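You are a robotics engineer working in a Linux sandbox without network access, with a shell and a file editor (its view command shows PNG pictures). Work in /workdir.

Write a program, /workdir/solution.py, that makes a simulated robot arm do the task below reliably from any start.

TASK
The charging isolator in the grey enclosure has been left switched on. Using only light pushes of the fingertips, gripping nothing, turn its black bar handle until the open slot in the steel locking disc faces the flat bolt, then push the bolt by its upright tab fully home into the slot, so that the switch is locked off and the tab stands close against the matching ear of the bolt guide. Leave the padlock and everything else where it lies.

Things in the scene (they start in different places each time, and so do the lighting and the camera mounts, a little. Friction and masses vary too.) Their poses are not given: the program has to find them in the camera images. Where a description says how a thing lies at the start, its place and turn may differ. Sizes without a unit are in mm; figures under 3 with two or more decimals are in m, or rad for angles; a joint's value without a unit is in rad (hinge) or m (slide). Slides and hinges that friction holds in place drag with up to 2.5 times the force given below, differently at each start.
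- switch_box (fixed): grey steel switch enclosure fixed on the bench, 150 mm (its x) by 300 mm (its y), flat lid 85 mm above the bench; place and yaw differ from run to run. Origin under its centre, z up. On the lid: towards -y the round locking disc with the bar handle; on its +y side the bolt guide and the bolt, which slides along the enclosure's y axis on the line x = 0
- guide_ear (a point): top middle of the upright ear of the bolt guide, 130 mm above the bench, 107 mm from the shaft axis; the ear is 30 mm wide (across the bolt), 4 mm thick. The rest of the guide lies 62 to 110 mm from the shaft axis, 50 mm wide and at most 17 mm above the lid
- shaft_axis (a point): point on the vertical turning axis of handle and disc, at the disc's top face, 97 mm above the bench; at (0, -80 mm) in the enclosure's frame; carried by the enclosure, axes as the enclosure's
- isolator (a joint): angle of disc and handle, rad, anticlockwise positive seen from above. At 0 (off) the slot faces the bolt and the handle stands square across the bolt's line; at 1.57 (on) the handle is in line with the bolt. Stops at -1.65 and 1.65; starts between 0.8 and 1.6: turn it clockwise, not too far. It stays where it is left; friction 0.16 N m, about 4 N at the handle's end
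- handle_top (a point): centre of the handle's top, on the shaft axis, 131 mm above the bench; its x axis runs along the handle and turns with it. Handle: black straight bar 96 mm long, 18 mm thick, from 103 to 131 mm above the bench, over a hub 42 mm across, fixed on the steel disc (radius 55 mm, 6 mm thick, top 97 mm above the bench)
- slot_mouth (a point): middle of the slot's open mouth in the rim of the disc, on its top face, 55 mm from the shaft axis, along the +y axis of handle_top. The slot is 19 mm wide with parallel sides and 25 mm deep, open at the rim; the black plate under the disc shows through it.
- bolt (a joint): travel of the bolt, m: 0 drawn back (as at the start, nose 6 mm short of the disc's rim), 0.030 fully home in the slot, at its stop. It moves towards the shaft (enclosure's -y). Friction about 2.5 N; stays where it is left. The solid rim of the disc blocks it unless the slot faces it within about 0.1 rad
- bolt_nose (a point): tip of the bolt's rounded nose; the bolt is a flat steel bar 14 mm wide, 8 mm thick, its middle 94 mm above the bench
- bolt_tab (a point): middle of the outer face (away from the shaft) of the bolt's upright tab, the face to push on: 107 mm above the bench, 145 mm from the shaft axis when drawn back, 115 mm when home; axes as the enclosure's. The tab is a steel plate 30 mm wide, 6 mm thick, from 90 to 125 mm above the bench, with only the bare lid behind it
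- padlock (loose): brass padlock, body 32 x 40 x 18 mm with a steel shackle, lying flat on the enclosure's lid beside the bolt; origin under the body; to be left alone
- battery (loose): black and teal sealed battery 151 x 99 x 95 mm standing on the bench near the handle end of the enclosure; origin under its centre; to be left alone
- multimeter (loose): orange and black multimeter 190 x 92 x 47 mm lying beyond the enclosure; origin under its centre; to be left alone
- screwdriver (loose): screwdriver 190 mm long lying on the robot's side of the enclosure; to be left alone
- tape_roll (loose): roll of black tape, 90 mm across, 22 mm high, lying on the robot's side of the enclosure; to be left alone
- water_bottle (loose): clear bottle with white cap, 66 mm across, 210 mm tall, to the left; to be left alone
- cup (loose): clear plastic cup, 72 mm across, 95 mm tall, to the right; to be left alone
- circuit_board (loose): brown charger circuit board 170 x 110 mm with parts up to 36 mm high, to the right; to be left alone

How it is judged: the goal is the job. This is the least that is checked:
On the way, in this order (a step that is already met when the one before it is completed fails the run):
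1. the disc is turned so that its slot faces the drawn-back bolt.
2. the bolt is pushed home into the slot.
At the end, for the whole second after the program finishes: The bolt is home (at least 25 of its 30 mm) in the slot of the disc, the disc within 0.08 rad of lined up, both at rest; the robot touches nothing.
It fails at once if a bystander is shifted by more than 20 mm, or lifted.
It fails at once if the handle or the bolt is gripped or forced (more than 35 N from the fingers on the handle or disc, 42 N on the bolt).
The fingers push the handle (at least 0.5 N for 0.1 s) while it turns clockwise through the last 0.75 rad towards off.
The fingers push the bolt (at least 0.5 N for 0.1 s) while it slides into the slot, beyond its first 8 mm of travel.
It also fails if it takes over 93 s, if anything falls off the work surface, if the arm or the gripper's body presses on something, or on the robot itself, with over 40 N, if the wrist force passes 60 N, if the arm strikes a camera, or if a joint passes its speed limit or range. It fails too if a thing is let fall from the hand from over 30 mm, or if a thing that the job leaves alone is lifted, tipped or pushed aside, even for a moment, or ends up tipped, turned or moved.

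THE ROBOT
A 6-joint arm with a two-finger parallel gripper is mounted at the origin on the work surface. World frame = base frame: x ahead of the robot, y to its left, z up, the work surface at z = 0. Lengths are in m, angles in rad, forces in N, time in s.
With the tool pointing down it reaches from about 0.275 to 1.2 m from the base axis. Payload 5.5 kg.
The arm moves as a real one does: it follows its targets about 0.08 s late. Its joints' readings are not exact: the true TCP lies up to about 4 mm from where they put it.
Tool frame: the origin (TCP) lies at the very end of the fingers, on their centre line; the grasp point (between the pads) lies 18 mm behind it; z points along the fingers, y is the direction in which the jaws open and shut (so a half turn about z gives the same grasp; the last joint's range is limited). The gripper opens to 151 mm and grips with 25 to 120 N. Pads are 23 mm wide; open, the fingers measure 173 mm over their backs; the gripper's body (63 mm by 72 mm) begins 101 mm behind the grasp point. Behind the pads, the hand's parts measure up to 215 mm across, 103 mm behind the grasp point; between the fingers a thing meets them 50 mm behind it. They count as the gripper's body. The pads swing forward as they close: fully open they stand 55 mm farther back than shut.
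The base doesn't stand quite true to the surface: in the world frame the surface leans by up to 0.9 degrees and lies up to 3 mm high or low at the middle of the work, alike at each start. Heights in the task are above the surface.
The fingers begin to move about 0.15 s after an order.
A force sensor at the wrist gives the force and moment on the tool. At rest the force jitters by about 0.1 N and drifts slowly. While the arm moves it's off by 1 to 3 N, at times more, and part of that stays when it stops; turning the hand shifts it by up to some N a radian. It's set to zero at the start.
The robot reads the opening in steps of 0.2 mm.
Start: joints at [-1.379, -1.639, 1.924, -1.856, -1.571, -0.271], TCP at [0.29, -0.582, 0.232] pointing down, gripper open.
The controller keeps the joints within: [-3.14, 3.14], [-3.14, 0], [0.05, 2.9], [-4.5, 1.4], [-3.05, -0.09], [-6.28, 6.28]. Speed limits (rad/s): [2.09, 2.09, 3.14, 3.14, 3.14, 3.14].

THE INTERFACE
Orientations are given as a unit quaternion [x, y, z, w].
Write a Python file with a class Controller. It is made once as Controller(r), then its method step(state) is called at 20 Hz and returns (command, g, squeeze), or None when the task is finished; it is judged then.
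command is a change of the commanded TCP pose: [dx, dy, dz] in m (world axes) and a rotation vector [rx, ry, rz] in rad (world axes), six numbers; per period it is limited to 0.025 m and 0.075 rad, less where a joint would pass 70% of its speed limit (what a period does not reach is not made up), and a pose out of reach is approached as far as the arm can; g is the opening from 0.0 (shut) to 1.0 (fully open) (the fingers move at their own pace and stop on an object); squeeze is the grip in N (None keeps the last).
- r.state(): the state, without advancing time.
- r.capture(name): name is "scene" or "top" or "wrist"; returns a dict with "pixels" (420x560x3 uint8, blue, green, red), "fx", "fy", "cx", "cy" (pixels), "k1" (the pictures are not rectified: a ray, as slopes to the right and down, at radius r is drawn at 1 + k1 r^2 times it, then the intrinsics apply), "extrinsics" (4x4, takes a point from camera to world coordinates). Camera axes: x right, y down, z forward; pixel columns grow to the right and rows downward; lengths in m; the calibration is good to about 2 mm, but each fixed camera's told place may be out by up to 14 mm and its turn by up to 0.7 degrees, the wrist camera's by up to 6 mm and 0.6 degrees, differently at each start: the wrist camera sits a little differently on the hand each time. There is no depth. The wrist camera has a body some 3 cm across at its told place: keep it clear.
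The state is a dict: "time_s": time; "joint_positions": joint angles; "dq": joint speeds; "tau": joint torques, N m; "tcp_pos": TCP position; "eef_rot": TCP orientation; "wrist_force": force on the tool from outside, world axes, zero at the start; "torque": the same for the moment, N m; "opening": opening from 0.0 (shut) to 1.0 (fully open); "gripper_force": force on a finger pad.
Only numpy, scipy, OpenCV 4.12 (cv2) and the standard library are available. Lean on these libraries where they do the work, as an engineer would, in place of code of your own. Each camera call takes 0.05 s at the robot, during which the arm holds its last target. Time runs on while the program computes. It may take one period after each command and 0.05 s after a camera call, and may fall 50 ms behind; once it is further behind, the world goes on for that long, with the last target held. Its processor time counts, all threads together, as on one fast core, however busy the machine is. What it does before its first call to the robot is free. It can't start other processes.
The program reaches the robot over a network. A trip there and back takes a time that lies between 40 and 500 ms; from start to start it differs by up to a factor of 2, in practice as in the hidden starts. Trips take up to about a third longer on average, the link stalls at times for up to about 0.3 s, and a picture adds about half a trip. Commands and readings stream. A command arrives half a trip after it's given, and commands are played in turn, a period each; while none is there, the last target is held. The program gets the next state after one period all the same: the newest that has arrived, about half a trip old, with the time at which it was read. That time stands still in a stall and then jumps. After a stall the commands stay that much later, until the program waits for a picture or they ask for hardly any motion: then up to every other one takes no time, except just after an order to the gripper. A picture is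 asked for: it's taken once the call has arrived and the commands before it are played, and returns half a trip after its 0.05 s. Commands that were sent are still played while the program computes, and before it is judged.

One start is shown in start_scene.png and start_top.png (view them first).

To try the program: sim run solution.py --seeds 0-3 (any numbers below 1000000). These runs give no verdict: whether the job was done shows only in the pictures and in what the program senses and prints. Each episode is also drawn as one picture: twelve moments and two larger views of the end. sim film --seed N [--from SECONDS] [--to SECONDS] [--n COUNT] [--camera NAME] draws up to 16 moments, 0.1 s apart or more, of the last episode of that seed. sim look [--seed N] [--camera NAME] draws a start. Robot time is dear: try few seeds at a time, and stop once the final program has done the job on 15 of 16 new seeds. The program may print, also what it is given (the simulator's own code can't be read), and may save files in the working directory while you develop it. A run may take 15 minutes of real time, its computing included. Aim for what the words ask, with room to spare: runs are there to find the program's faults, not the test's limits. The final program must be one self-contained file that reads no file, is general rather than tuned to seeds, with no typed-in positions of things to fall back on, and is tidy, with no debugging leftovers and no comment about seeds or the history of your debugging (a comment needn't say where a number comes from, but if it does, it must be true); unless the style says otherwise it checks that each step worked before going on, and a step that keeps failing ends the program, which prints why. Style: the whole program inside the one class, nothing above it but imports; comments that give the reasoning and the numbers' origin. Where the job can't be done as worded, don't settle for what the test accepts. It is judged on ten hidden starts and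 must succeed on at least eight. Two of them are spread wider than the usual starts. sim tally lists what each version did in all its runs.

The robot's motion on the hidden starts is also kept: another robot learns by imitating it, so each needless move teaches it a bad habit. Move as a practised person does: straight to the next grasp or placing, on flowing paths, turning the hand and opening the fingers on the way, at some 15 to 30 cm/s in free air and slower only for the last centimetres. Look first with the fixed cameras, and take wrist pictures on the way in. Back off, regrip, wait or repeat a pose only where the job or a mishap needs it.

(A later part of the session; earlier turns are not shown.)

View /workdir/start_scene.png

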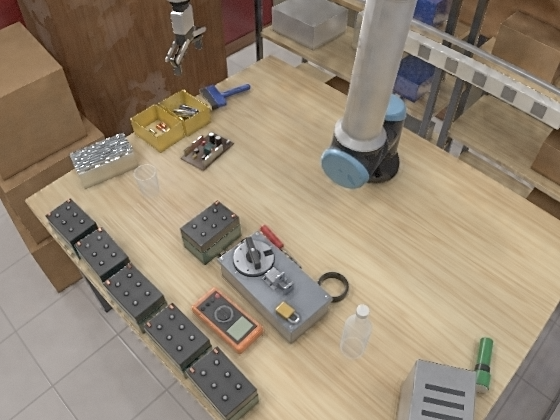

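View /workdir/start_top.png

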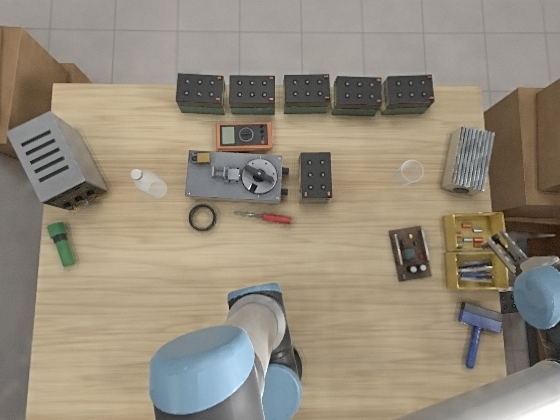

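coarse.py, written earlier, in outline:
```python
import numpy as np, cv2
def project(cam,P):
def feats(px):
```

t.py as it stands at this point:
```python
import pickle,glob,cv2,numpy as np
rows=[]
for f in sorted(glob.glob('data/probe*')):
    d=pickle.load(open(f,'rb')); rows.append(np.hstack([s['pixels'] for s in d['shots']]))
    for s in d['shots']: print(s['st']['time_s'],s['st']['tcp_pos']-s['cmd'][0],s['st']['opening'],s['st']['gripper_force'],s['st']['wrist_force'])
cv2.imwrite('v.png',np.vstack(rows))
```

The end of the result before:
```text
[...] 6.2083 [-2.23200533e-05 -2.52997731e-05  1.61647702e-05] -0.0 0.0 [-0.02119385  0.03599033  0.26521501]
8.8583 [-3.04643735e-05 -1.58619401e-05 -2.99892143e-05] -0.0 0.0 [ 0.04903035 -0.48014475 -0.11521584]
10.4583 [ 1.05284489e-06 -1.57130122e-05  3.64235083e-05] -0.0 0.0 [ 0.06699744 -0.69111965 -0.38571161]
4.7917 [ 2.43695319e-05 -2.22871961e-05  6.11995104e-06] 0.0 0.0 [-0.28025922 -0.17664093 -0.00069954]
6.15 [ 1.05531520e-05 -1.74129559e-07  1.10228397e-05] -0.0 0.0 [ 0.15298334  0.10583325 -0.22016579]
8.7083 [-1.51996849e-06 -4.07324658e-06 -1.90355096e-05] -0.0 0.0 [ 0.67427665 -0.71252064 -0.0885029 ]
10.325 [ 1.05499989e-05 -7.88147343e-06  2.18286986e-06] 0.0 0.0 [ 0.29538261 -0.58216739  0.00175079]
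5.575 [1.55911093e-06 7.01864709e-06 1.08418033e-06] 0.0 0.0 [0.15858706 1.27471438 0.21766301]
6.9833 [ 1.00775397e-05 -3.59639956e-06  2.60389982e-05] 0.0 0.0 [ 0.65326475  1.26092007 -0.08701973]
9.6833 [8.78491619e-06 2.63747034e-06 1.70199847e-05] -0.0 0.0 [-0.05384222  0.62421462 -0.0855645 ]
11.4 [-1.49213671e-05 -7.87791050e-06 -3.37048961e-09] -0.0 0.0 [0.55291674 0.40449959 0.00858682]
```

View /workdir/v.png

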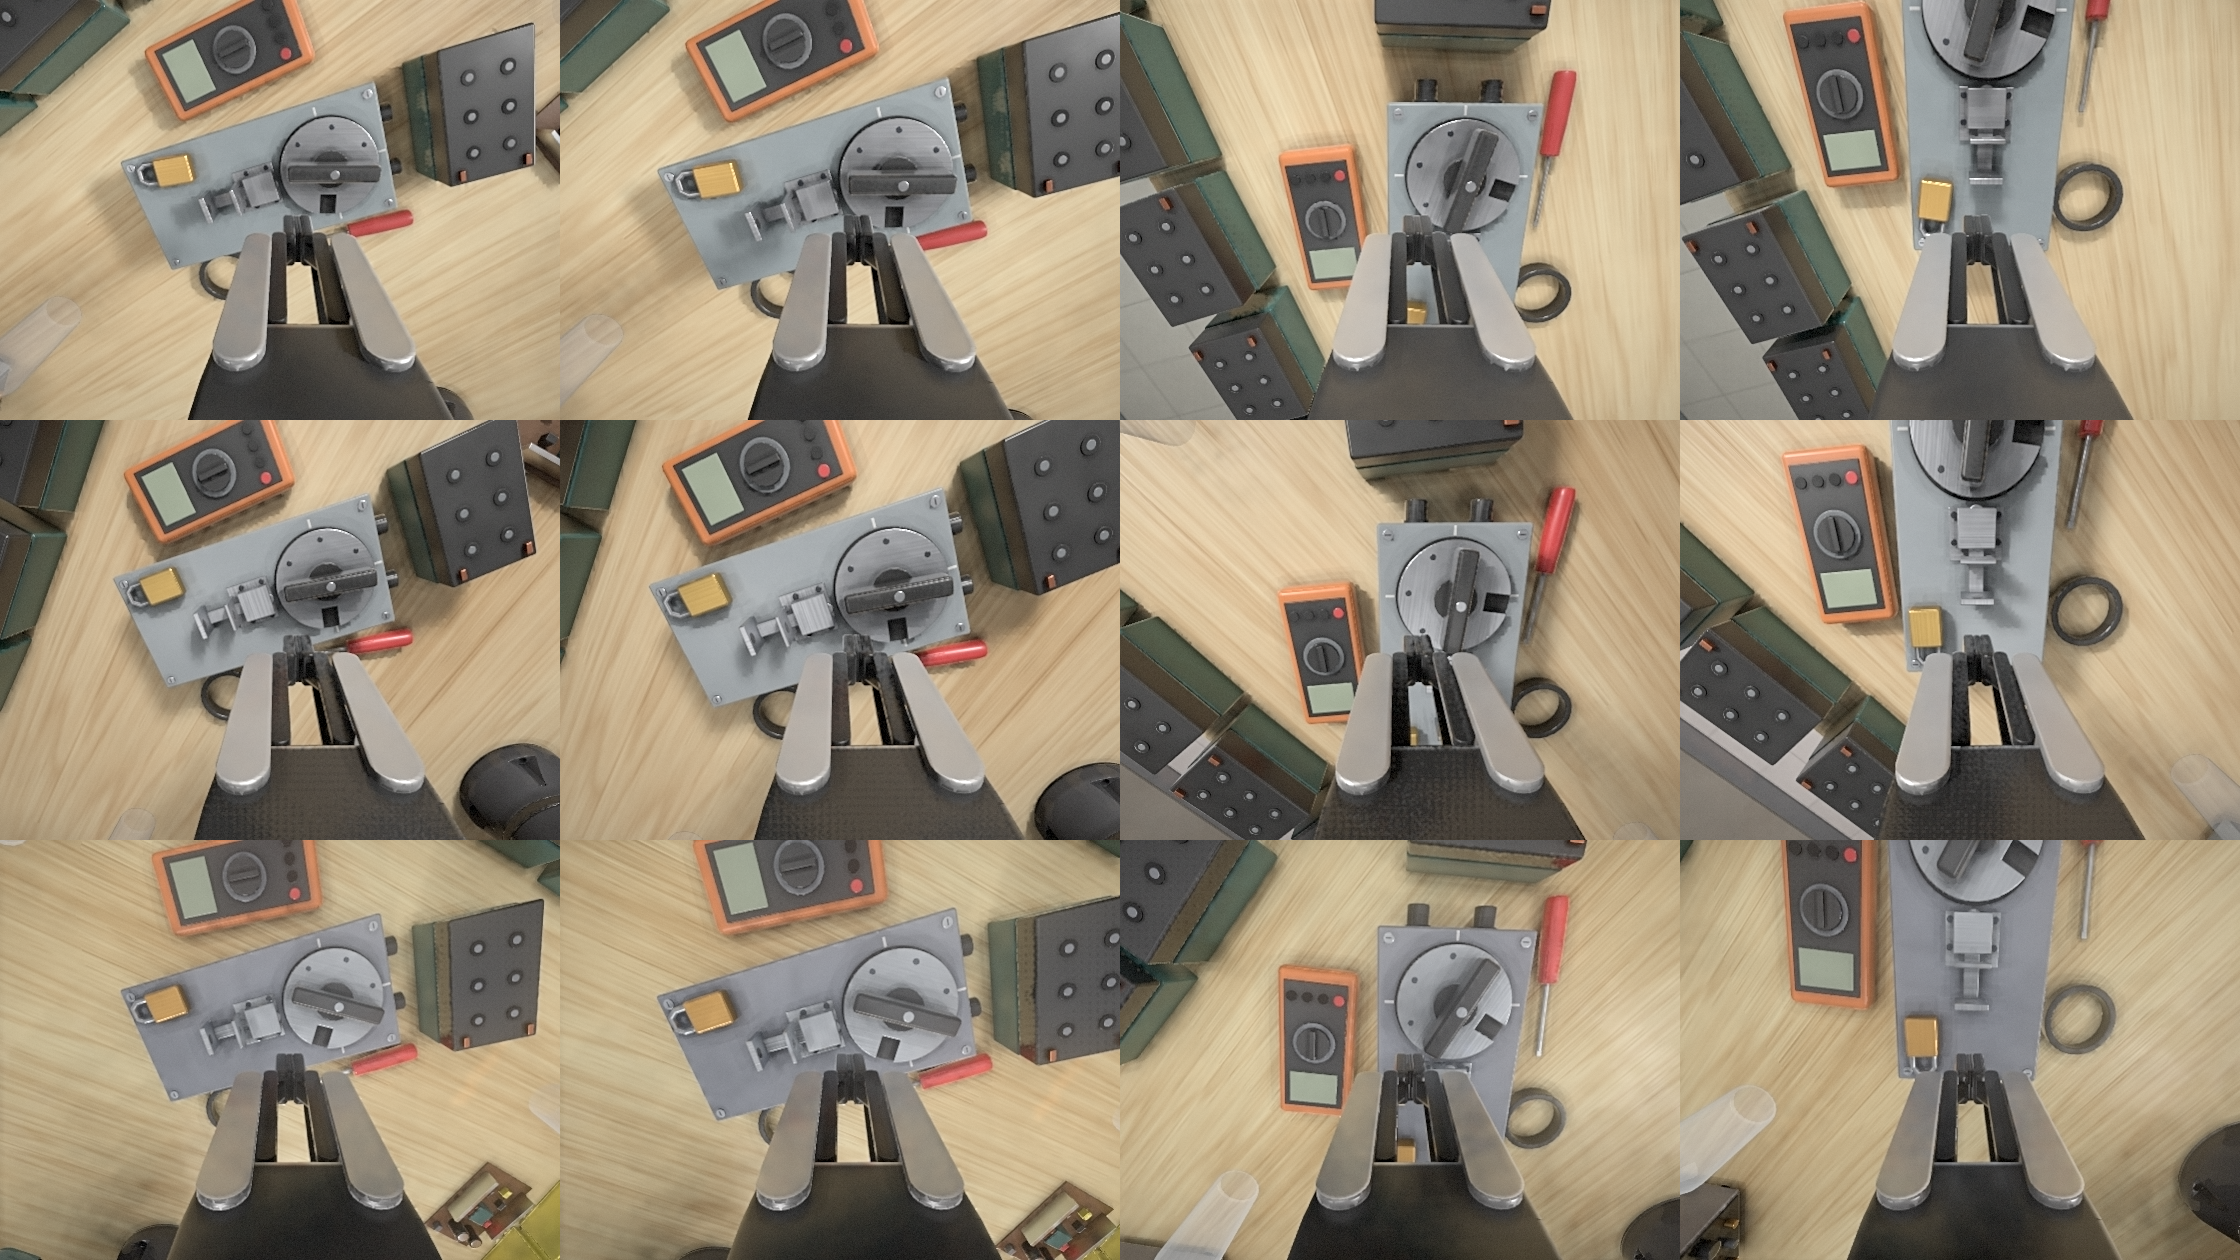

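```bash
cd /workdir; cat > t.py <<'E'
import pickle,glob,cv2,numpy as np
from scipy.spatial.transform import Rotation as R
from coarse import project
np.set_printoptions(precision=4,suppress=True)
rows=[]
for f in sorted(glob.glob('data/probe*')):
    d=pickle.load(open(f,'rb')); s=d['shots'][1]
    st=s['st'];T=np.eye(4);T[:3,:3]=R.from_quat(st['eef_rot']).as_matrix();T[:3,3]=st['tcp_pos']
    print(np.linalg.inv(T)@s['extrinsics'],[s[k] for k in('fx','cx','cy','k1')])
    im=cv2.resize(s['pixels'][90:280,160:430],None,fx=3.5,fy=3.5,interpolation=cv2.INTER_CUBIC)
    s=d['shots'][3]
    c=dict(s,extrinsics=np.linalg.inv(T)@d['shots'][1]['extrinsics'])
    im2=cv2.resize(s['pixels'][90:280,160:430],None,fx=3.5,fy=3.5,interpolation=cv2.INTER_CUBIC)
    for p in project(c,np.array([[.0115,.011,0],[.0115,-.011,0],[.0115,.011,-.036],[.0115,-.011,-.036]])):
        cv2.circle(im2,tuple(((p-[160,90]+.5)*3.5).astype(int)),2,(0,0,255),-1)
    rows.append(np.hstack([im,im2]))
cv2.imwrite('v.png',np.vstack(rows))
E
python3 t.py
```

View /workdir/v.png

```text
[[ 0.0011 -0.9458 -0.3246  0.0878]
 [ 1.      0.001   0.0003 -0.0086]
 [ 0.     -0.3246  0.9458 -0.2227]
 [ 0.      0.      0.      1.    ]] [296.1564553641067, 283.10971073050416, 209.85298983439984, -0.001925702074460876]
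[[ 0.0011 -0.9458 -0.3246  0.0878]
 [ 1.      0.001   0.0004 -0.0086]
 [-0.     -0.3246  0.9458 -0.2227]
 [ 0.      0.      0.      1.    ]] [296.1564553641067, 283.10971073050416, 209.85298983439984, -0.001925702074460876]
[[ 0.0011 -0.9458 -0.3246  0.0878]
 [ 1.      0.001   0.0003 -0.0086]
 [ 0.0001 -0.3246  0.9458 -0.2227]
 [ 0.      0.      0.      1.    ]] [296.1564553641067, 283.10971073050416, 209.85298983439984, -0.001925702074460876]
```

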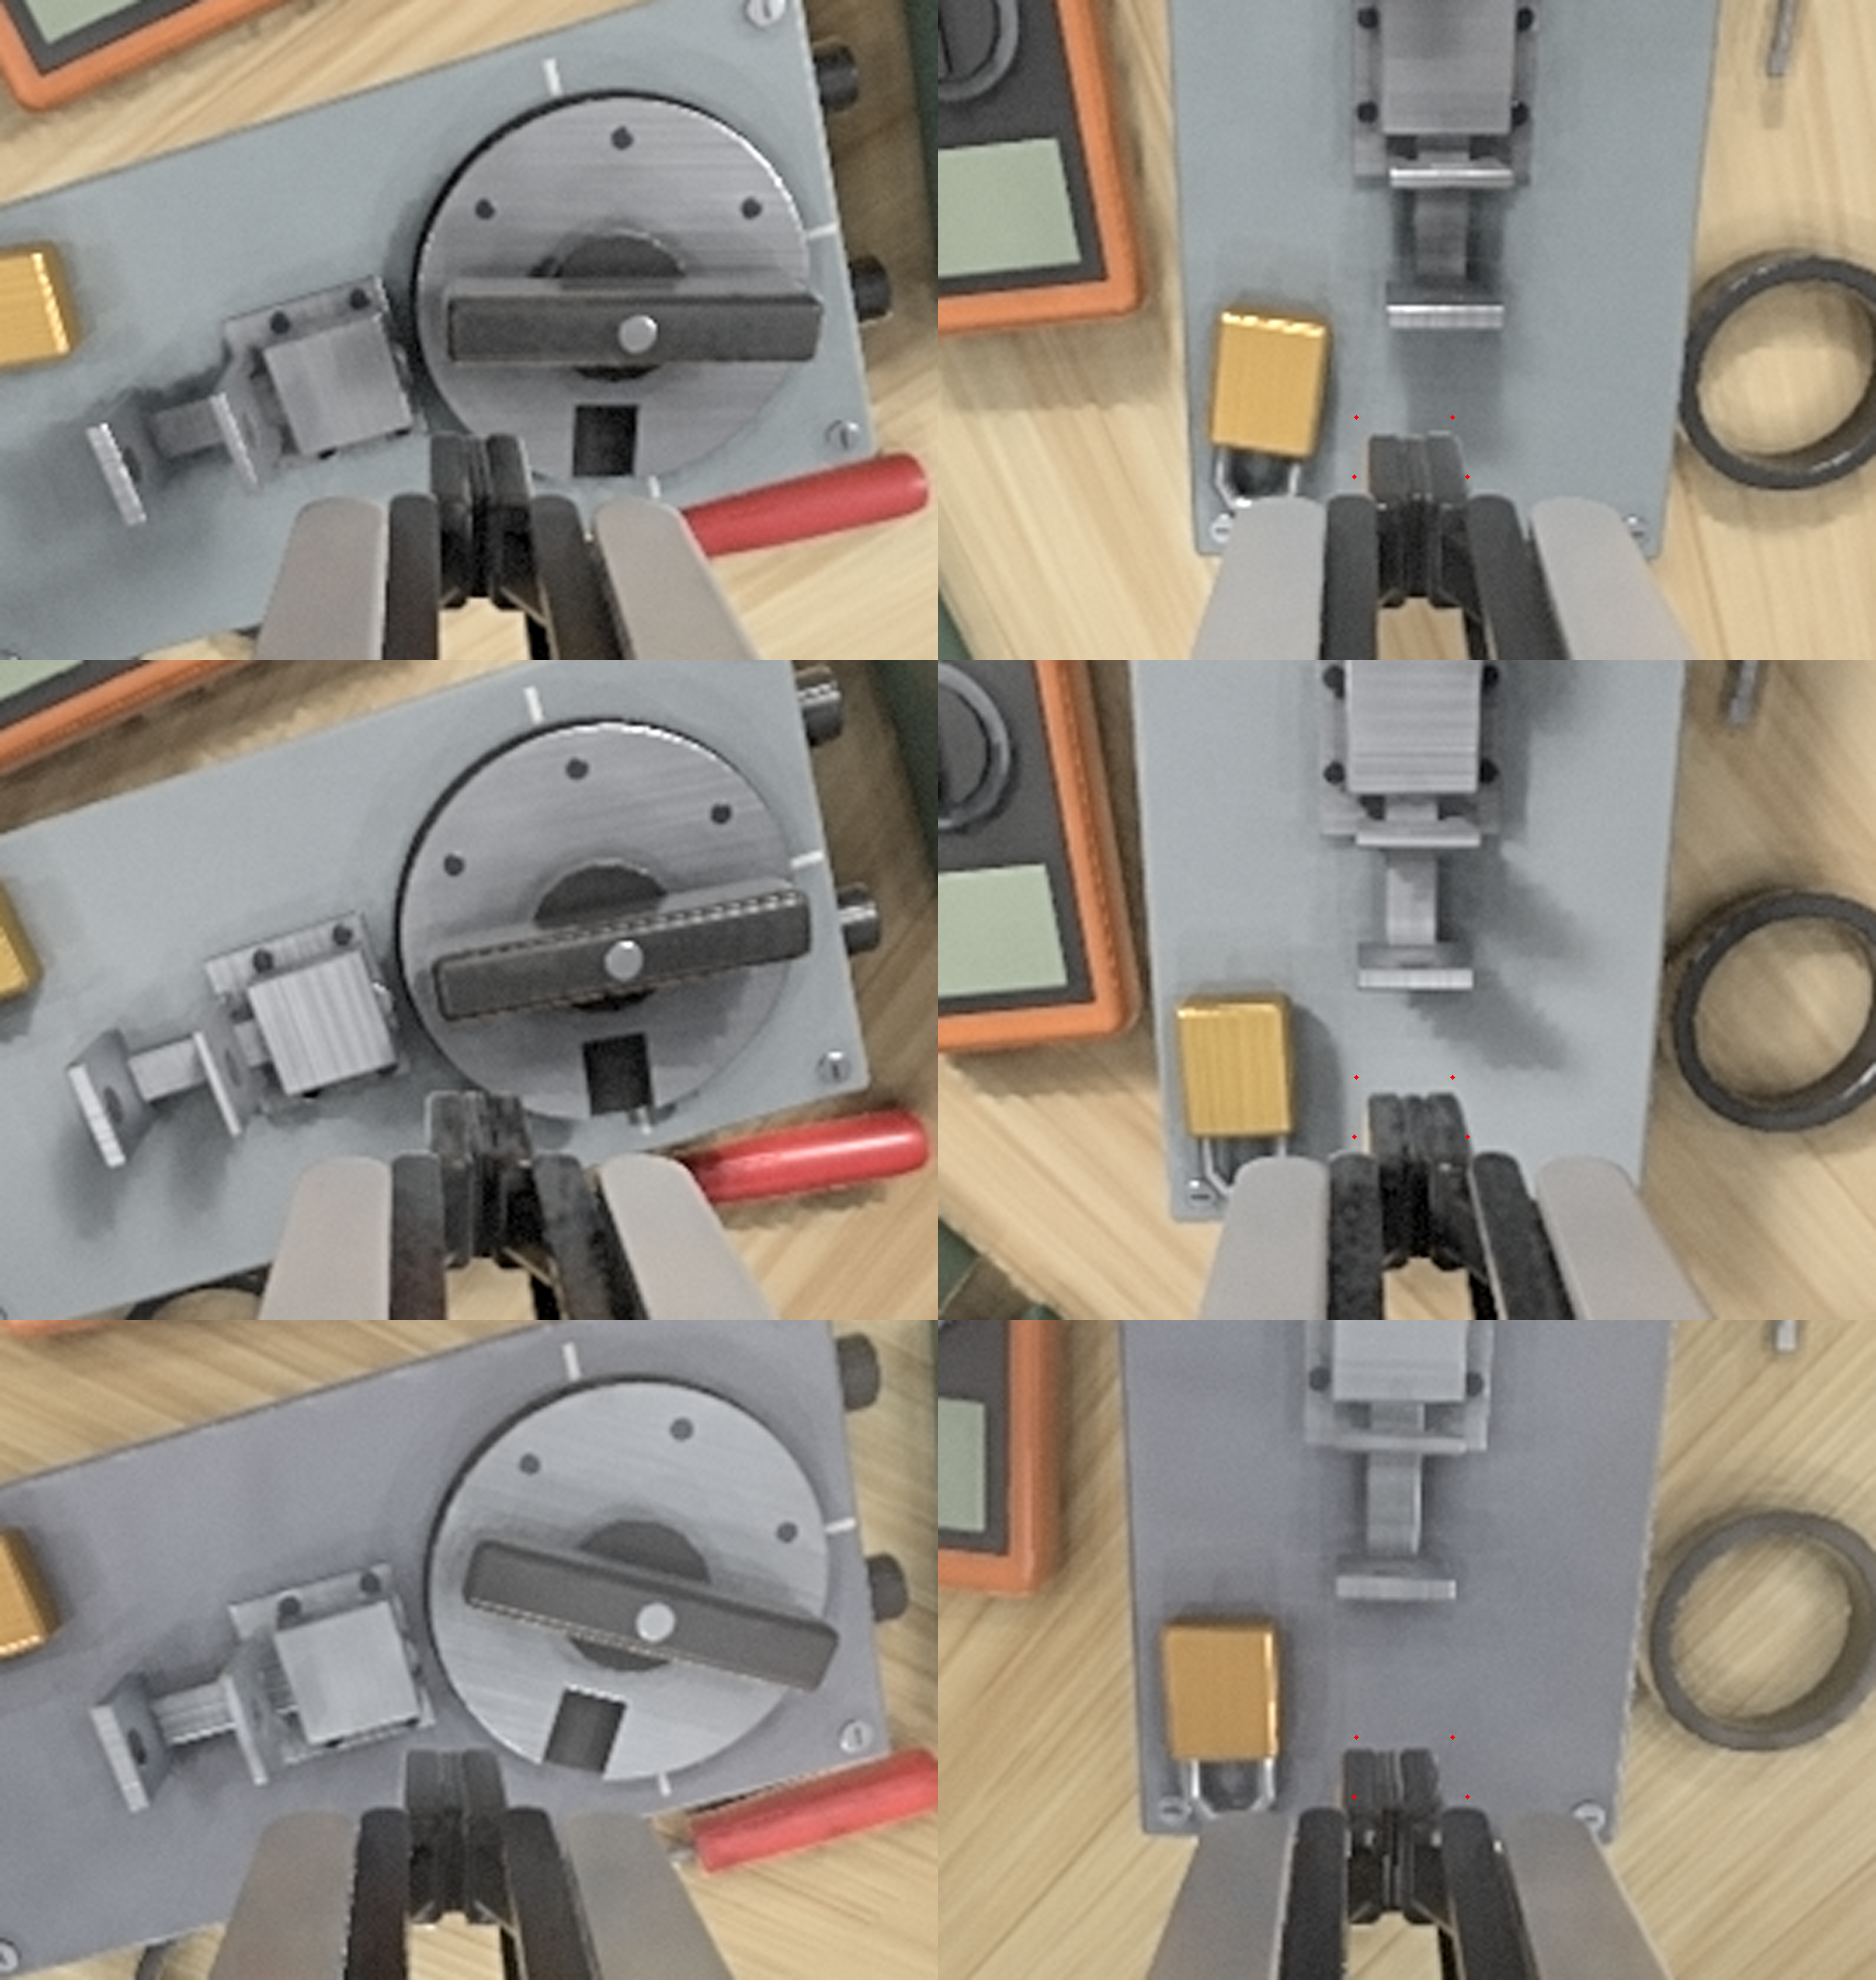

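```bash
cd /workdir; cat > solution.py <<'E'
import cv2
import numpy as np
from scipy.ndimage import gaussian_filter1d, map_coordinates
from scipy.optimize import least_squares
from scipy.spatial.transform import Rotation


class Controller:
    LID_Z, DISC_Z, HANDLE_Z = 0.085, 0.097, 0.131
    SHAFT_Y = -0.080
    HAND_IN_PICTURE = np.array([[272, 205], [324, 205], [326, 224], [372, 224], [470, 420],
                                [170, 420], [228, 224], [270, 224]], np.int32)

    # ------------------------------------------------------------------ geometry

    @staticmethod
    def turn(angle):
        c, s = np.cos(angle), np.sin(angle)
        return np.array([[c, -s, 0.0], [s, c, 0.0], [0.0, 0.0, 1.0]])

    @staticmethod
    def project(shot, points):
        """World points to pixels, with the lens distortion."""
        pose = shot["extrinsics"]
        local = (points - pose[:3, 3]) @ pose[:3, :3]
        slope = local[..., :2] / local[..., 2:]
        slope = slope * (1 + shot["k1"] * (slope ** 2).sum(-1, keepdims=True))
        return slope * [shot["fx"], shot["fy"]] + [shot["cx"], shot["cy"]]

    def place(self, fit, points, on_disc=False):
        """Points of the model to the world. The model's origin is under the shaft."""
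        points = np.where(np.asarray(on_disc)[..., None], points @ self.turn(fit[4]).T, points)
        lean = Rotation.from_rotvec([fit[5], fit[6], 0]).as_matrix()
        up = np.array([0, 0, self.DISC_Z])
        return (points - up) @ (lean @ self.turn(fit[3])).T + up + fit[:3]

    @staticmethod
    def sample(image, pixels):
        return map_coordinates(image, [pixels[..., 1], pixels[..., 0]], order=1, mode="nearest")

    # -------------------------------------------------------------------- vision

    def find_box(self, shot, centre, reach, yaws, cell):
        """Coarse search on the lid's plane. Returns a fit and its score."""
        pixels = shot["pixels"].astype(np.float32)
        total = pixels.sum(-1)
        grey = np.clip(1.4 + 20 * (pixels[..., 0] - pixels[..., 2]) / (total + 30), 0, 1)
        grey *= np.clip((total / 3 - 60) / 40, 0, 1)
        if shot["name"] == "wrist":
            cv2.fillPoly(grey, [self.HAND_IN_PICTURE], 0.5)
        half = int(0.19 / cell)
        steps = np.arange(-half - int(reach / cell), half + int(reach / cell) + 1) * cell
        gx, gy = np.meshgrid(centre[0] + steps, centre[1] + steps)
        where = self.project(shot, np.dstack([gx, gy, np.full_like(gx, self.LID_Z)]))
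        plan = cv2.remap(cv2.GaussianBlur(grey, (0, 0), 0.7), where.astype(np.float32), None,
                         cv2.INTER_LINEAR)
        u, v = np.meshgrid(*[np.arange(-half, half + 1) * cell] * 2)
        best = (-1.0, None)
        for yaw in yaws:
            x, y = u * np.cos(yaw) + v * np.sin(yaw), v * np.cos(yaw) - u * np.sin(yaw)
            lid = (abs(x) < 0.075) & (abs(y) < 0.150)
            around = (abs(x) < 0.100) & (abs(y) < 0.175) & ~lid
            radius = np.hypot(x, y - self.SHAFT_Y)
            dark = (radius < 0.021) | ((radius > 0.055) & (radius < 0.061))
            light = lid & ~dark
            template = light / light.sum() - 0.7 * around / around.sum() - 0.3 * dark / dark.sum()
            match = cv2.matchTemplate(plan, template.astype(np.float32), cv2.TM_CCORR)
            _, score, _, (i, j) = cv2.minMaxLoc(match)
            if score > best[0]:
                middle = np.array([gx[0, i + half], gy[j + half, 0], 0.0])
                shaft = middle + self.turn(yaw) @ [0, self.SHAFT_Y, 0]
                best = (score, np.array([*shaft, yaw, 0.0, 0.0, 0.0]))
        return best

    def find_angle(self, shot, fit, angles):
        """The disc's angle at which the handle and the slot cover the darkest pixels."""
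        light = shot["pixels"].mean(-1)
        bar = [[x, y, self.HANDLE_Z] for x in np.r_[-45:-20:3, 21:46:3] / 1000
               for y in (-0.006, 0, 0.006)]
        slot = [[x, y, self.DISC_Z] for x in (-0.006, 0, 0.006) for y in np.r_[33:53:3] / 1000]
        points = np.array(bar + slot)
        fit = fit.copy()
        cost = []
        for fit[4] in angles:
            cost.append(self.sample(light, self.project(shot, self.place(fit, points, True))).mean())
        fit[4] = angles[np.argmin(gaussian_filter1d(cost, 1.5))]
        return fit

    def outline(self, shot, fit):
        """Edge points of the model, each with a neighbour 1 mm towards the edge's dark side."""
        rows = []

        def line(a, b, z, towards, kind, count):
            for x, y in np.linspace(a, b, count):
                rows.append([x, y, z * 1000, *towards, kind])

        def circle(middle, radius, z, kind, count):
            for a in np.arange(count) * 2 * np.pi / count:
                out = np.array([np.cos(a), np.sin(a)])
                rows.append([*(middle + radius * out), z * 1000, *-out, kind])

        for side in (-1, 1):
            line((75 * side, -62), (75 * side, 222), self.LID_Z, (side, 0), 0, 50)
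            line((-67, 80 + 150 * side), (67, 80 + 150 * side), self.LID_Z, (0, side), 0, 30)
            line((9.5 * side, 33), (9.5 * side, 51), self.DISC_Z, (-side, 0), 1, 10)
            line((48 * side, -6), (48 * side, 6), self.HANDLE_Z, (-side, 0), 1, 4)
            line((14 * side, 9), (44 * side, 9), self.HANDLE_Z, (0, -1), 1, 12)
        line((-7, 30), (7, 30), self.DISC_Z, (0, 1), 1, 6)
        for a in np.radians([-45, -90, -135]):
            circle(43 * np.array([np.cos(a), np.sin(a)]), 2.7, self.DISC_Z, 1, 8)
        rows = np.array(rows)
        points = rows[:, :3] / 1000
        return points, points + np.c_[rows[:, 3:5], np.zeros(len(rows))] / 1000, rows[:, 5] > 0

    def refine(self, shot, fit):
        pixels = shot["pixels"].astype(np.float32)
        light = cv2.GaussianBlur(pixels.mean(-1), (0, 0), 0.6)
        blue = cv2.GaussianBlur((pixels[..., 0] - pixels[..., 2]) / (pixels.sum(-1) + 30), (0, 0), 0.6) * 400
        free = np.zeros(light.shape, np.uint8)
        free[4:-4, 4:-4] = 1
        cv2.fillPoly(free, [self.HAND_IN_PICTURE], 0)
        points, inner, on_disc = self.outline(shot, fit)
        start = fit.copy()
        for reach in (9, 5, 3, 2):
            at = self.project(shot, self.place(fit, points, on_disc))
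            along = self.project(shot, self.place(fit, points + np.cross(inner - points, [0, 0, 1]), on_disc)) - at
            along /= np.linalg.norm(along, axis=1, keepdims=True)
            normal = np.c_[along[:, 1], -along[:, 0]]
            offsets = np.arange(-reach, reach + 0.1, 0.25)
            probe = at[:, None] + offsets[:, None] * normal[:, None]
            drop = [self.sample(image, probe - 0.75 * normal[:, None]) - self.sample(image, probe + 0.75 * normal[:, None])
                    for image in (light, blue)]
            drop = np.where(on_disc[:, None], drop[0], drop[1])
            peak = drop.argmax(1)
            visible = self.sample(free, at) > 0
            found = visible & (drop.max(1) > 8) & (peak > 0) & (peak < len(offsets) - 1)
            edge = at + offsets[peak, None] * normal

            def misfit(trial):
                seen = self.project(shot, self.place(trial, points[found], on_disc[found]))
                return ((seen - edge[found]) * normal[found]).sum(1)

            def residuals(trial):
                return np.r_[misfit(trial), (trial - start)[:5] / [0.05, 0.05, 0.02, 0.5, 0.5], trial[5:] / 0.02]

            fit = least_squares(residuals, fit, loss="cauchy", f_scale=reach / 4, x_scale=[0.001] * 3 + [0.01] * 4, max_nfev=8).x
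        good = np.zeros(len(points), bool)
        good[found] = abs(misfit(fit)) < 1.0
        self.dbg = (at, edge, found, good, normal, on_disc)
        return fit, [good[part].sum() / max((visible & part).sum(), 20) for part in (~on_disc, on_disc)]
E
cat > t.py <<'E'
import pickle,glob,cv2,numpy as np,time
from solution import Controller
np.set_printoptions(precision=4,suppress=True,linewidth=150)
c=Controller.__new__(Controller); rows=[]
for f in sorted(glob.glob('data/probe*')):
    d=pickle.load(open(f,'rb')); d['top']['name']='top'
    t=time.process_time()
    sc,fit=c.find_box(d['top'],(0.6,0),0.4,np.radians(np.arange(-180,180,6)),0.005)
    fit=c.find_angle(d['top'],fit,np.arange(0.7,1.7,0.03)); print('top',sc,fit,time.process_time()-t)
    row=[]
    for k,s in enumerate(d['shots']):
        s['name']='wrist'; t=time.process_time()
        if k==0:
            sc,fit=c.find_box(s,c.place(fit,np.array([0,0.08,0])),0.05,fit[3]+np.radians(np.arange(-8,9,2)),0.003)
            fit=c.find_angle(s,fit,np.arange(0.7,1.7,0.03)); print('  w',sc,fit)
        fit,q=c.refine(s,fit); print('   ',fit,np.round(q,2),time.process_time()-t)
        at,edge,found,good,normal,od=c.dbg
        im=cv2.resize(s['pixels'][40:280,120:440],None,fx=3,fy=3,interpolation=cv2.INTER_CUBIC)
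        for a,e,f_,g in zip(at,edge,found,good):
            cv2.circle(im,tuple(((a-[120,40]+.5)*3).astype(int)),1,(0,255,0) if g else (0,0,255),-1)
        if k in(0,2): row.append(im)
    rows.append(np.hstack(row))
cv2.imwrite('v.png',np.vstack(rows))
E
python3 t.py
```

View /workdir/v.png

```text
top 0.5994225740432739 [ 0.5803 -0.1161  0.     -0.3142  1.33    0.      0.    ] 0.07476267499999989
  w 0.5438105463981628 [ 0.5566 -0.1182  0.     -0.3491  1.3     0.      0.    ]
    [ 0.5585 -0.1198 -0.005  -0.3189  1.2663  0.0187  0.0446] [0.78 0.53] 0.11321003000000007
    [ 0.5583 -0.1202 -0.0072 -0.3176  1.264   0.0193  0.0134] [0.83 0.56] 0.069880567
    [ 0.5627 -0.1154 -0.0096 -0.3222  1.2649 -0.0083  0.0223] [0.82 0.59] 0.06780929299999983
    [ 0.5624 -0.1169 -0.0104 -0.3192  1.292   0.0155  0.0121] [0.89 0.66] 0.06120291699999991
top 0.6255279779434204 [ 0.5365 -0.1445  0.     -0.733   1.48    0.      0.    ] 0.07628920299999997
  w 0.5697143077850342 [ 0.5245 -0.1445  0.     -0.733   1.48    0.      0.    ]
    [ 0.5231 -0.146  -0.0059 -0.7297  1.4492  0.0275 -0.0046] [0.91 0.59] 0.11212883200000001
    [ 0.5227 -0.1463 -0.0059 -0.7301  1.4482  0.028  -0.0054] [0.88 0.59] 0.061348482999999954
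    [ 0.5272 -0.1451 -0.0061 -0.7243  1.4417  0.0059  0.0027] [0.84 0.63] 0.06187831099999985
    [ 0.5274 -0.1463 -0.0048 -0.7267  1.4584  0.0146 -0.011 ] [0.93 0.61] 0.05957191800000006
top 0.6254614591598511 [ 0.5935 -0.0145  0.      0.733   0.97    0.      0.    ] 0.06936213399999991
  w 0.5312297344207764 [ 0.5974 -0.0313  0.      0.6981  1.03    0.      0.    ]
    [ 0.5974 -0.0305 -0.0068  0.7078  1.0551 -0.0016  0.0146] [0.83 0.61] 0.09997930700000035
    [ 0.5977 -0.0306 -0.0065  0.7077  1.0541  0.0023  0.0145] [0.77 0.58] 0.06451797200000042
    [ 0.6025 -0.028  -0.006   0.7008  1.0586  0.0031  0.0077] [0.84 0.53] 0.05786739400000007
    [ 0.6038 -0.0285 -0.005   0.7099  1.0466 -0.0003 -0.0162] [0.95 1.  ] 0.05591651800000008
```

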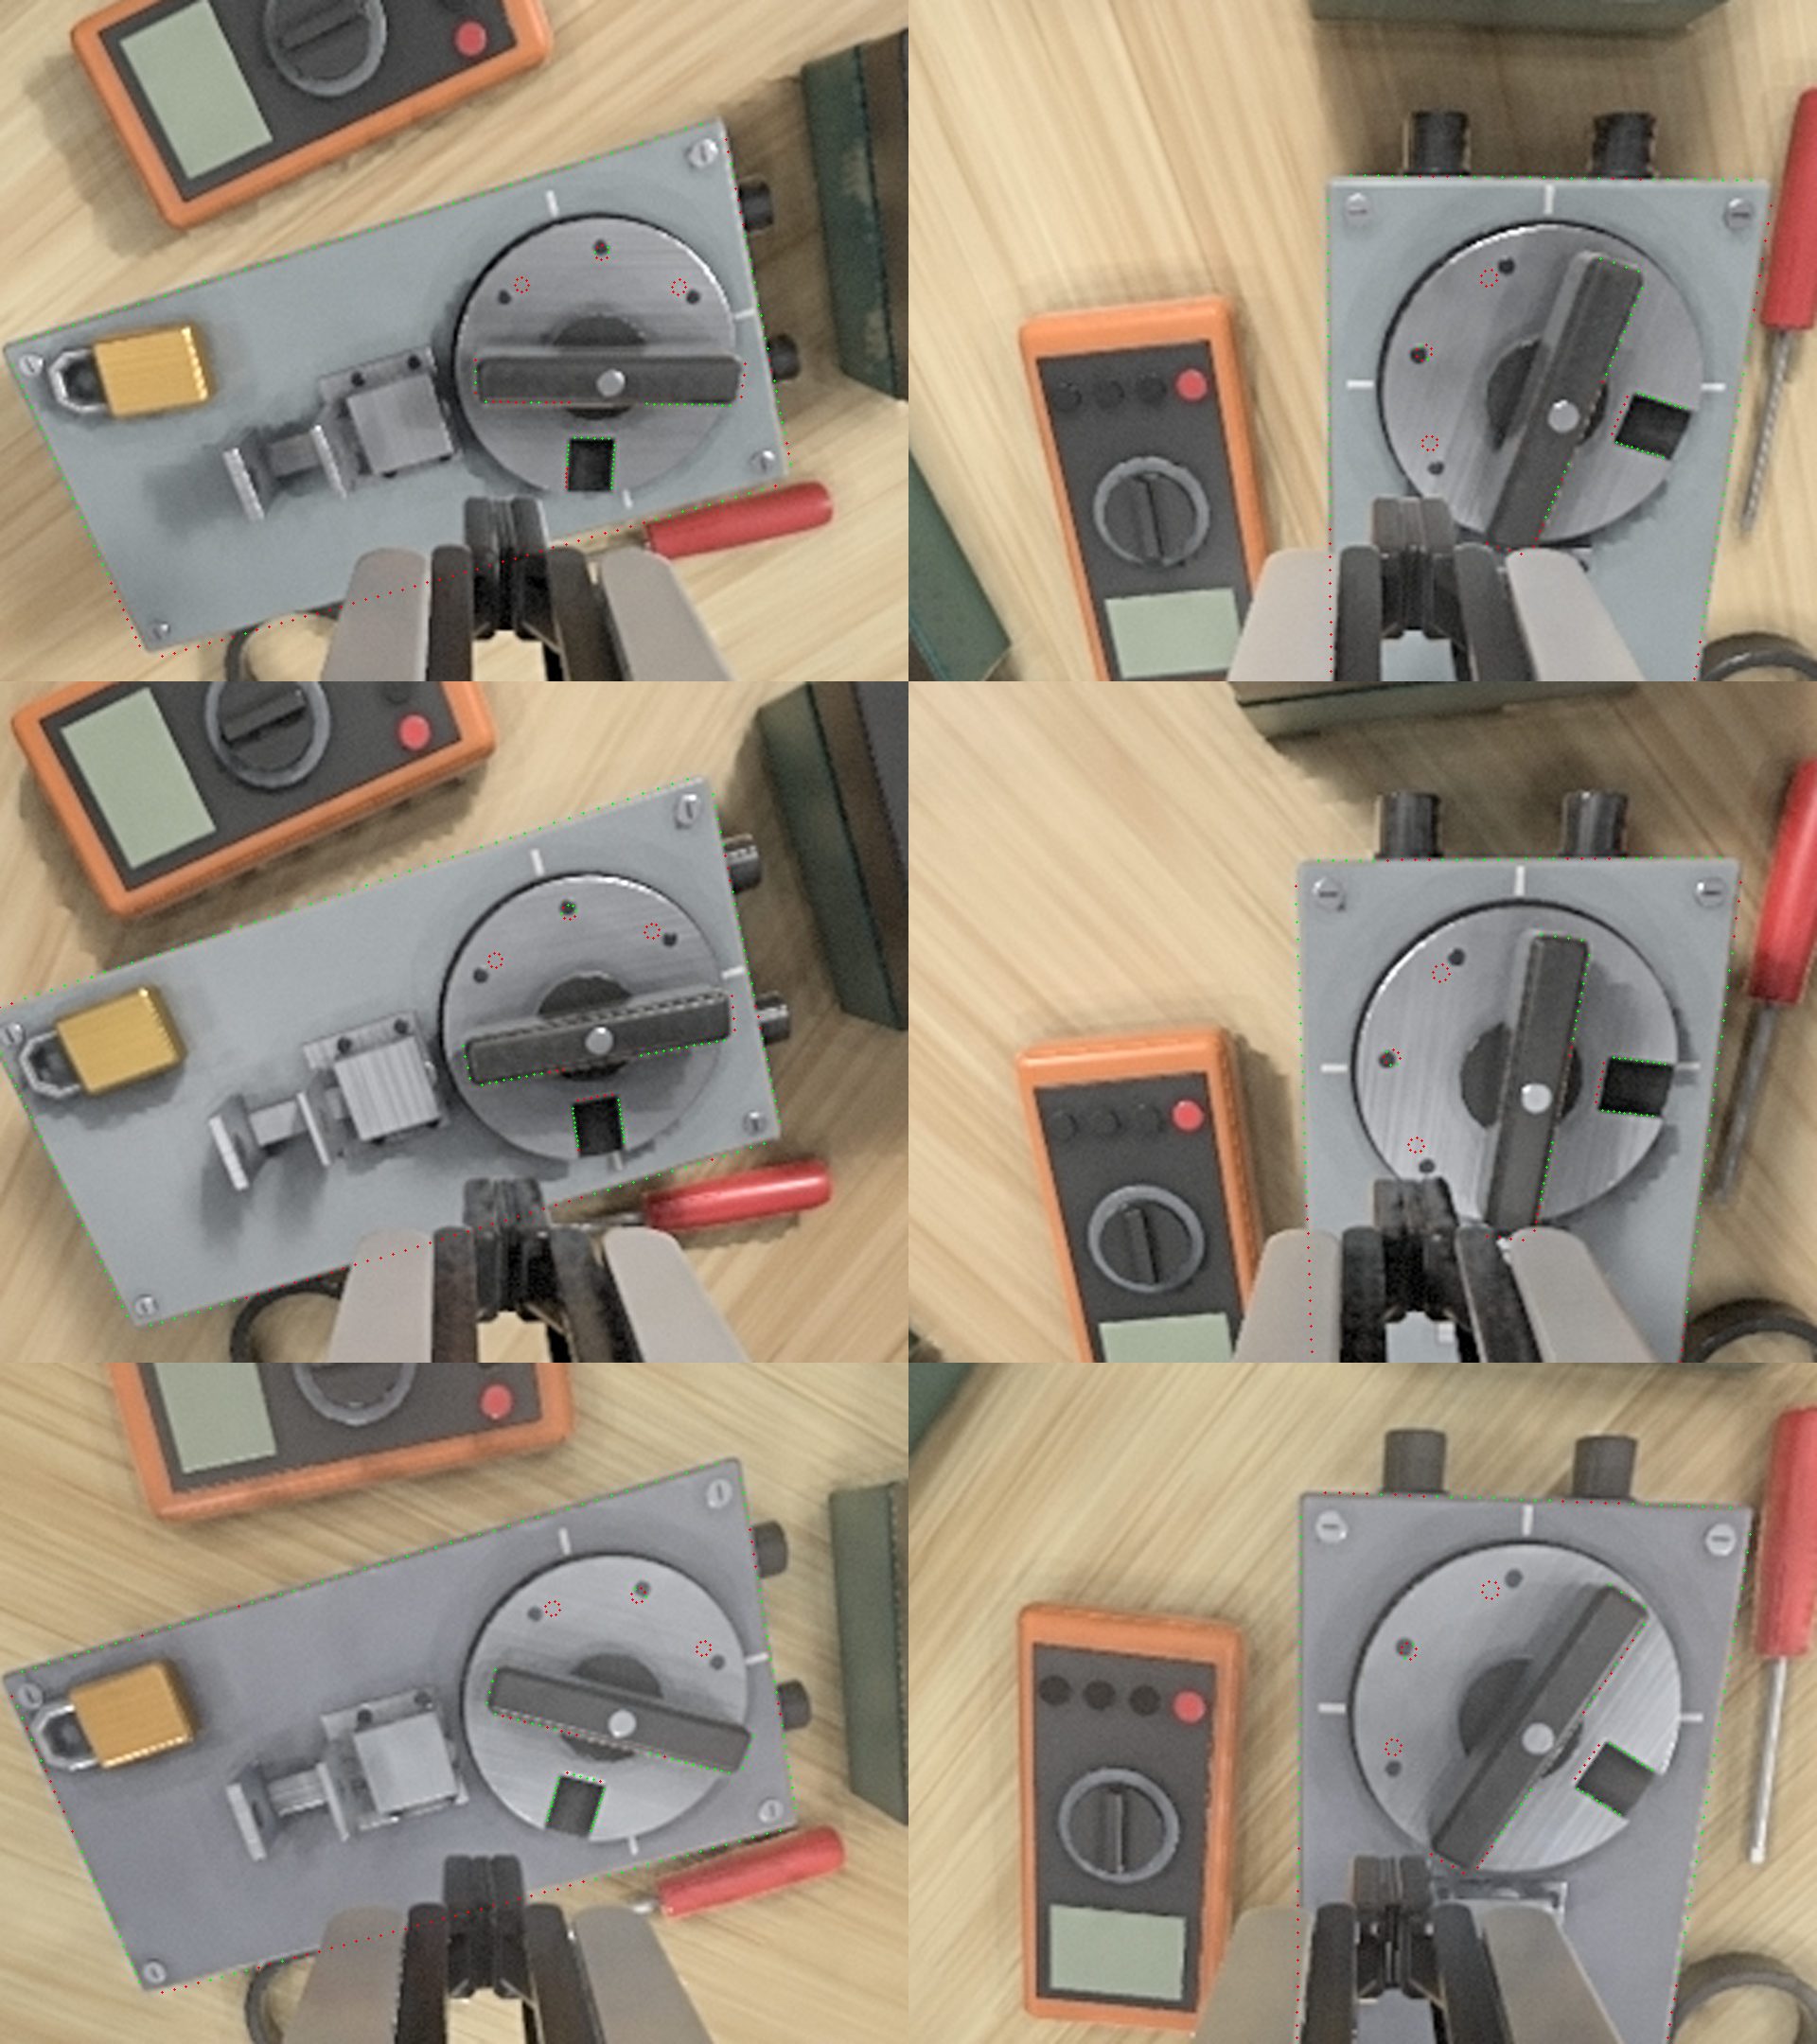

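```bash
cd /workdir; python3 - <<'E'
s=open('solution.py').read()
s=s.replace("""        for a in np.radians([-45, -90, -135]):
            circle(43 *""","""        for a in np.radians([-35, -90, -145]):
            circle(44 *""")
s=s.replace("""            drop = np.where(on_disc[:, None], drop[0], drop[1])
""","""            if reach <= 3:
                across = np.stack([self.sample(colour[..., i], probe - 0.75 * normal[:, None]) - self.sample(colour[..., i], probe + 0.75 * normal[:, None]) for i in range(3)], -1)
                contrast = across.mean(1)
                contrast /= np.linalg.norm(contrast, axis=1, keepdims=True) + 1e-6
                drop[1] = (across * contrast[:, None]).sum(-1)
            drop = np.where(on_disc[:, None], drop[0], drop[1])
""").replace("""        free = np.zeros(light""","""        colour = cv2.GaussianBlur(pixels, (0, 0), 0.6)
        free = np.zeros(light""")
open('solution.py','w').write(s)
E
cat > t2.py <<'E'
import pickle,glob,cv2,numpy as np,time
from solution import Controller
np.set_printoptions(precision=4,suppress=True,linewidth=150)
c=Controller.__new__(Controller); rows=[]; D=[];L=[];H=[]
def rect(s,fit,xs,ys,z,od):
    X,Y=np.meshgrid(xs,ys); P=np.dstack([X,Y,np.full_like(X,z)])
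    return cv2.remap(s['pixels'],c.project(s,c.place(fit,P,od)).astype(np.float32),None,cv2.INTER_CUBIC).astype(float)
g=np.arange(-80,80.01,0.2)/1000
for f in sorted(glob.glob('data/probe*')):
    d=pickle.load(open(f,'rb')); d['top']['name']='top'
    sc,fit=c.find_box(d['top'],(0.6,0),0.4,np.radians(np.arange(-180,180,6)),0.005)
    F=[]
    for k,s in enumerate(d['shots']):
        s['name']='wrist'
        if k==0:
            sc,fit=c.find_box(s,c.place(fit,np.array([0,0.08,0])),0.05,fit[3]+np.radians(np.arange(-8,9,2)),0.003)
            fit=c.find_angle(s,fit,np.arange(0.7,1.7,0.03))
        fit,q=c.refine(s,fit); print('   ',fit,np.round(q,2)); F.append(fit)
        if k<3:
            D.append(rect(s,fit,g,-g,0.097,True)); L.append(rect(s,fit,g,-g,0.085,False)); H.append(rect(s,fit,g,-g,0.131,True))
    A=np.vstack([np.c_[np.eye(2),-c.turn(s['cmd'][1])[:2,:2]] for s in d['shots']])
    x,res,*_=np.linalg.lstsq(A,np.concatenate([f[:2] for f in F]),rcond=None); print('c',x,(A@x-np.concatenate([f[:2] for f in F]))*1000)
o=[np.median(a,0).astype(np.uint8) for a in (D,L,H)]
gr=o[0].mean(-1)
for a in np.radians([-35,-90,-145]):
    m=(np.hypot(g[None]-.044*np.cos(a),-g[:,None]-.044*np.sin(a))<.006); m&=gr<(gr[m].min()+np.median(gr[m]))/2
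    j,i=np.nonzero(m); x,y=g[i].mean(),-g[j].mean(); print(np.hypot(x,y),np.degrees(np.arctan2(y,x)),np.sqrt(m.sum()/np.pi)*.2)
for im in o:
    for v in range(0,801,50): im[v,::4]=(0,0,255); im[::4,v]=(0,0,255)
cv2.imwrite('v.png',np.hstack(o))
E
python3 t2.py
```

View /workdir/v.png

```text
    [ 0.5589 -0.1203 -0.0074 -0.3201  1.2746  0.0079  0.0048] [0.89 0.74]
    [ 0.5589 -0.1201 -0.0072 -0.3212  1.2737  0.0107  0.0085] [0.94 0.78]
    [ 0.5634 -0.1155 -0.0067 -0.3202  1.2792  0.0029  0.0152] [0.96 0.86]
    [ 0.5626 -0.1164 -0.0071 -0.3199  1.2832  0.0125  0.0097] [0.96 0.74]
c [ 0.5638 -0.1208  0.0044  0.0023] [-0.0072  0.1027  0.0072 -0.1027 -0.4196 -0.427   0.4196  0.427 ]
    [ 0.5233 -0.1461 -0.0068 -0.7269  1.4486  0.0188 -0.0142] [0.95 0.83]
    [ 0.5229 -0.1464 -0.0067 -0.7268  1.4482  0.02   -0.0155] [0.91 0.8 ]
    [ 0.5273 -0.1452 -0.0065 -0.7266  1.4445 -0.0013 -0.0008] [0.96 0.85]
    [ 0.5271 -0.1469 -0.0074 -0.7254  1.4591  0.0094 -0.0126] [0.97 0.74]
c [ 0.5253 -0.149   0.0035  0.0005] [-0.2136 -0.1895  0.2136  0.1895 -0.0928 -0.8334  0.0928  0.8334]
    [ 0.5982 -0.0301 -0.0052  0.7074  1.0525  0.0062  0.0052] [0.9 0.7]
    [ 0.5983 -0.0303 -0.0055  0.7073  1.0527  0.0111  0.0036] [0.89 0.69]
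    [ 0.6032 -0.028  -0.0051  0.7058  1.0521 -0.0001 -0.001 ] [0.82 0.77]
    [ 0.6038 -0.0289 -0.0097  0.6965  1.0728 -0.0004  0.0154] [0.82 0.8 ]
c [ 0.602  -0.0329  0.0023 -0.004 ] [ 0.0552 -0.1311 -0.0552  0.1311  0.305  -0.4656 -0.305   0.4656]
0.04498364247962289 -34.32775237410434 2.5482389366284575
0.04429880032056006 -89.80363038645766 2.6414679072721463
0.04474629975256562 -145.19363620334514 2.4488687706168775
```

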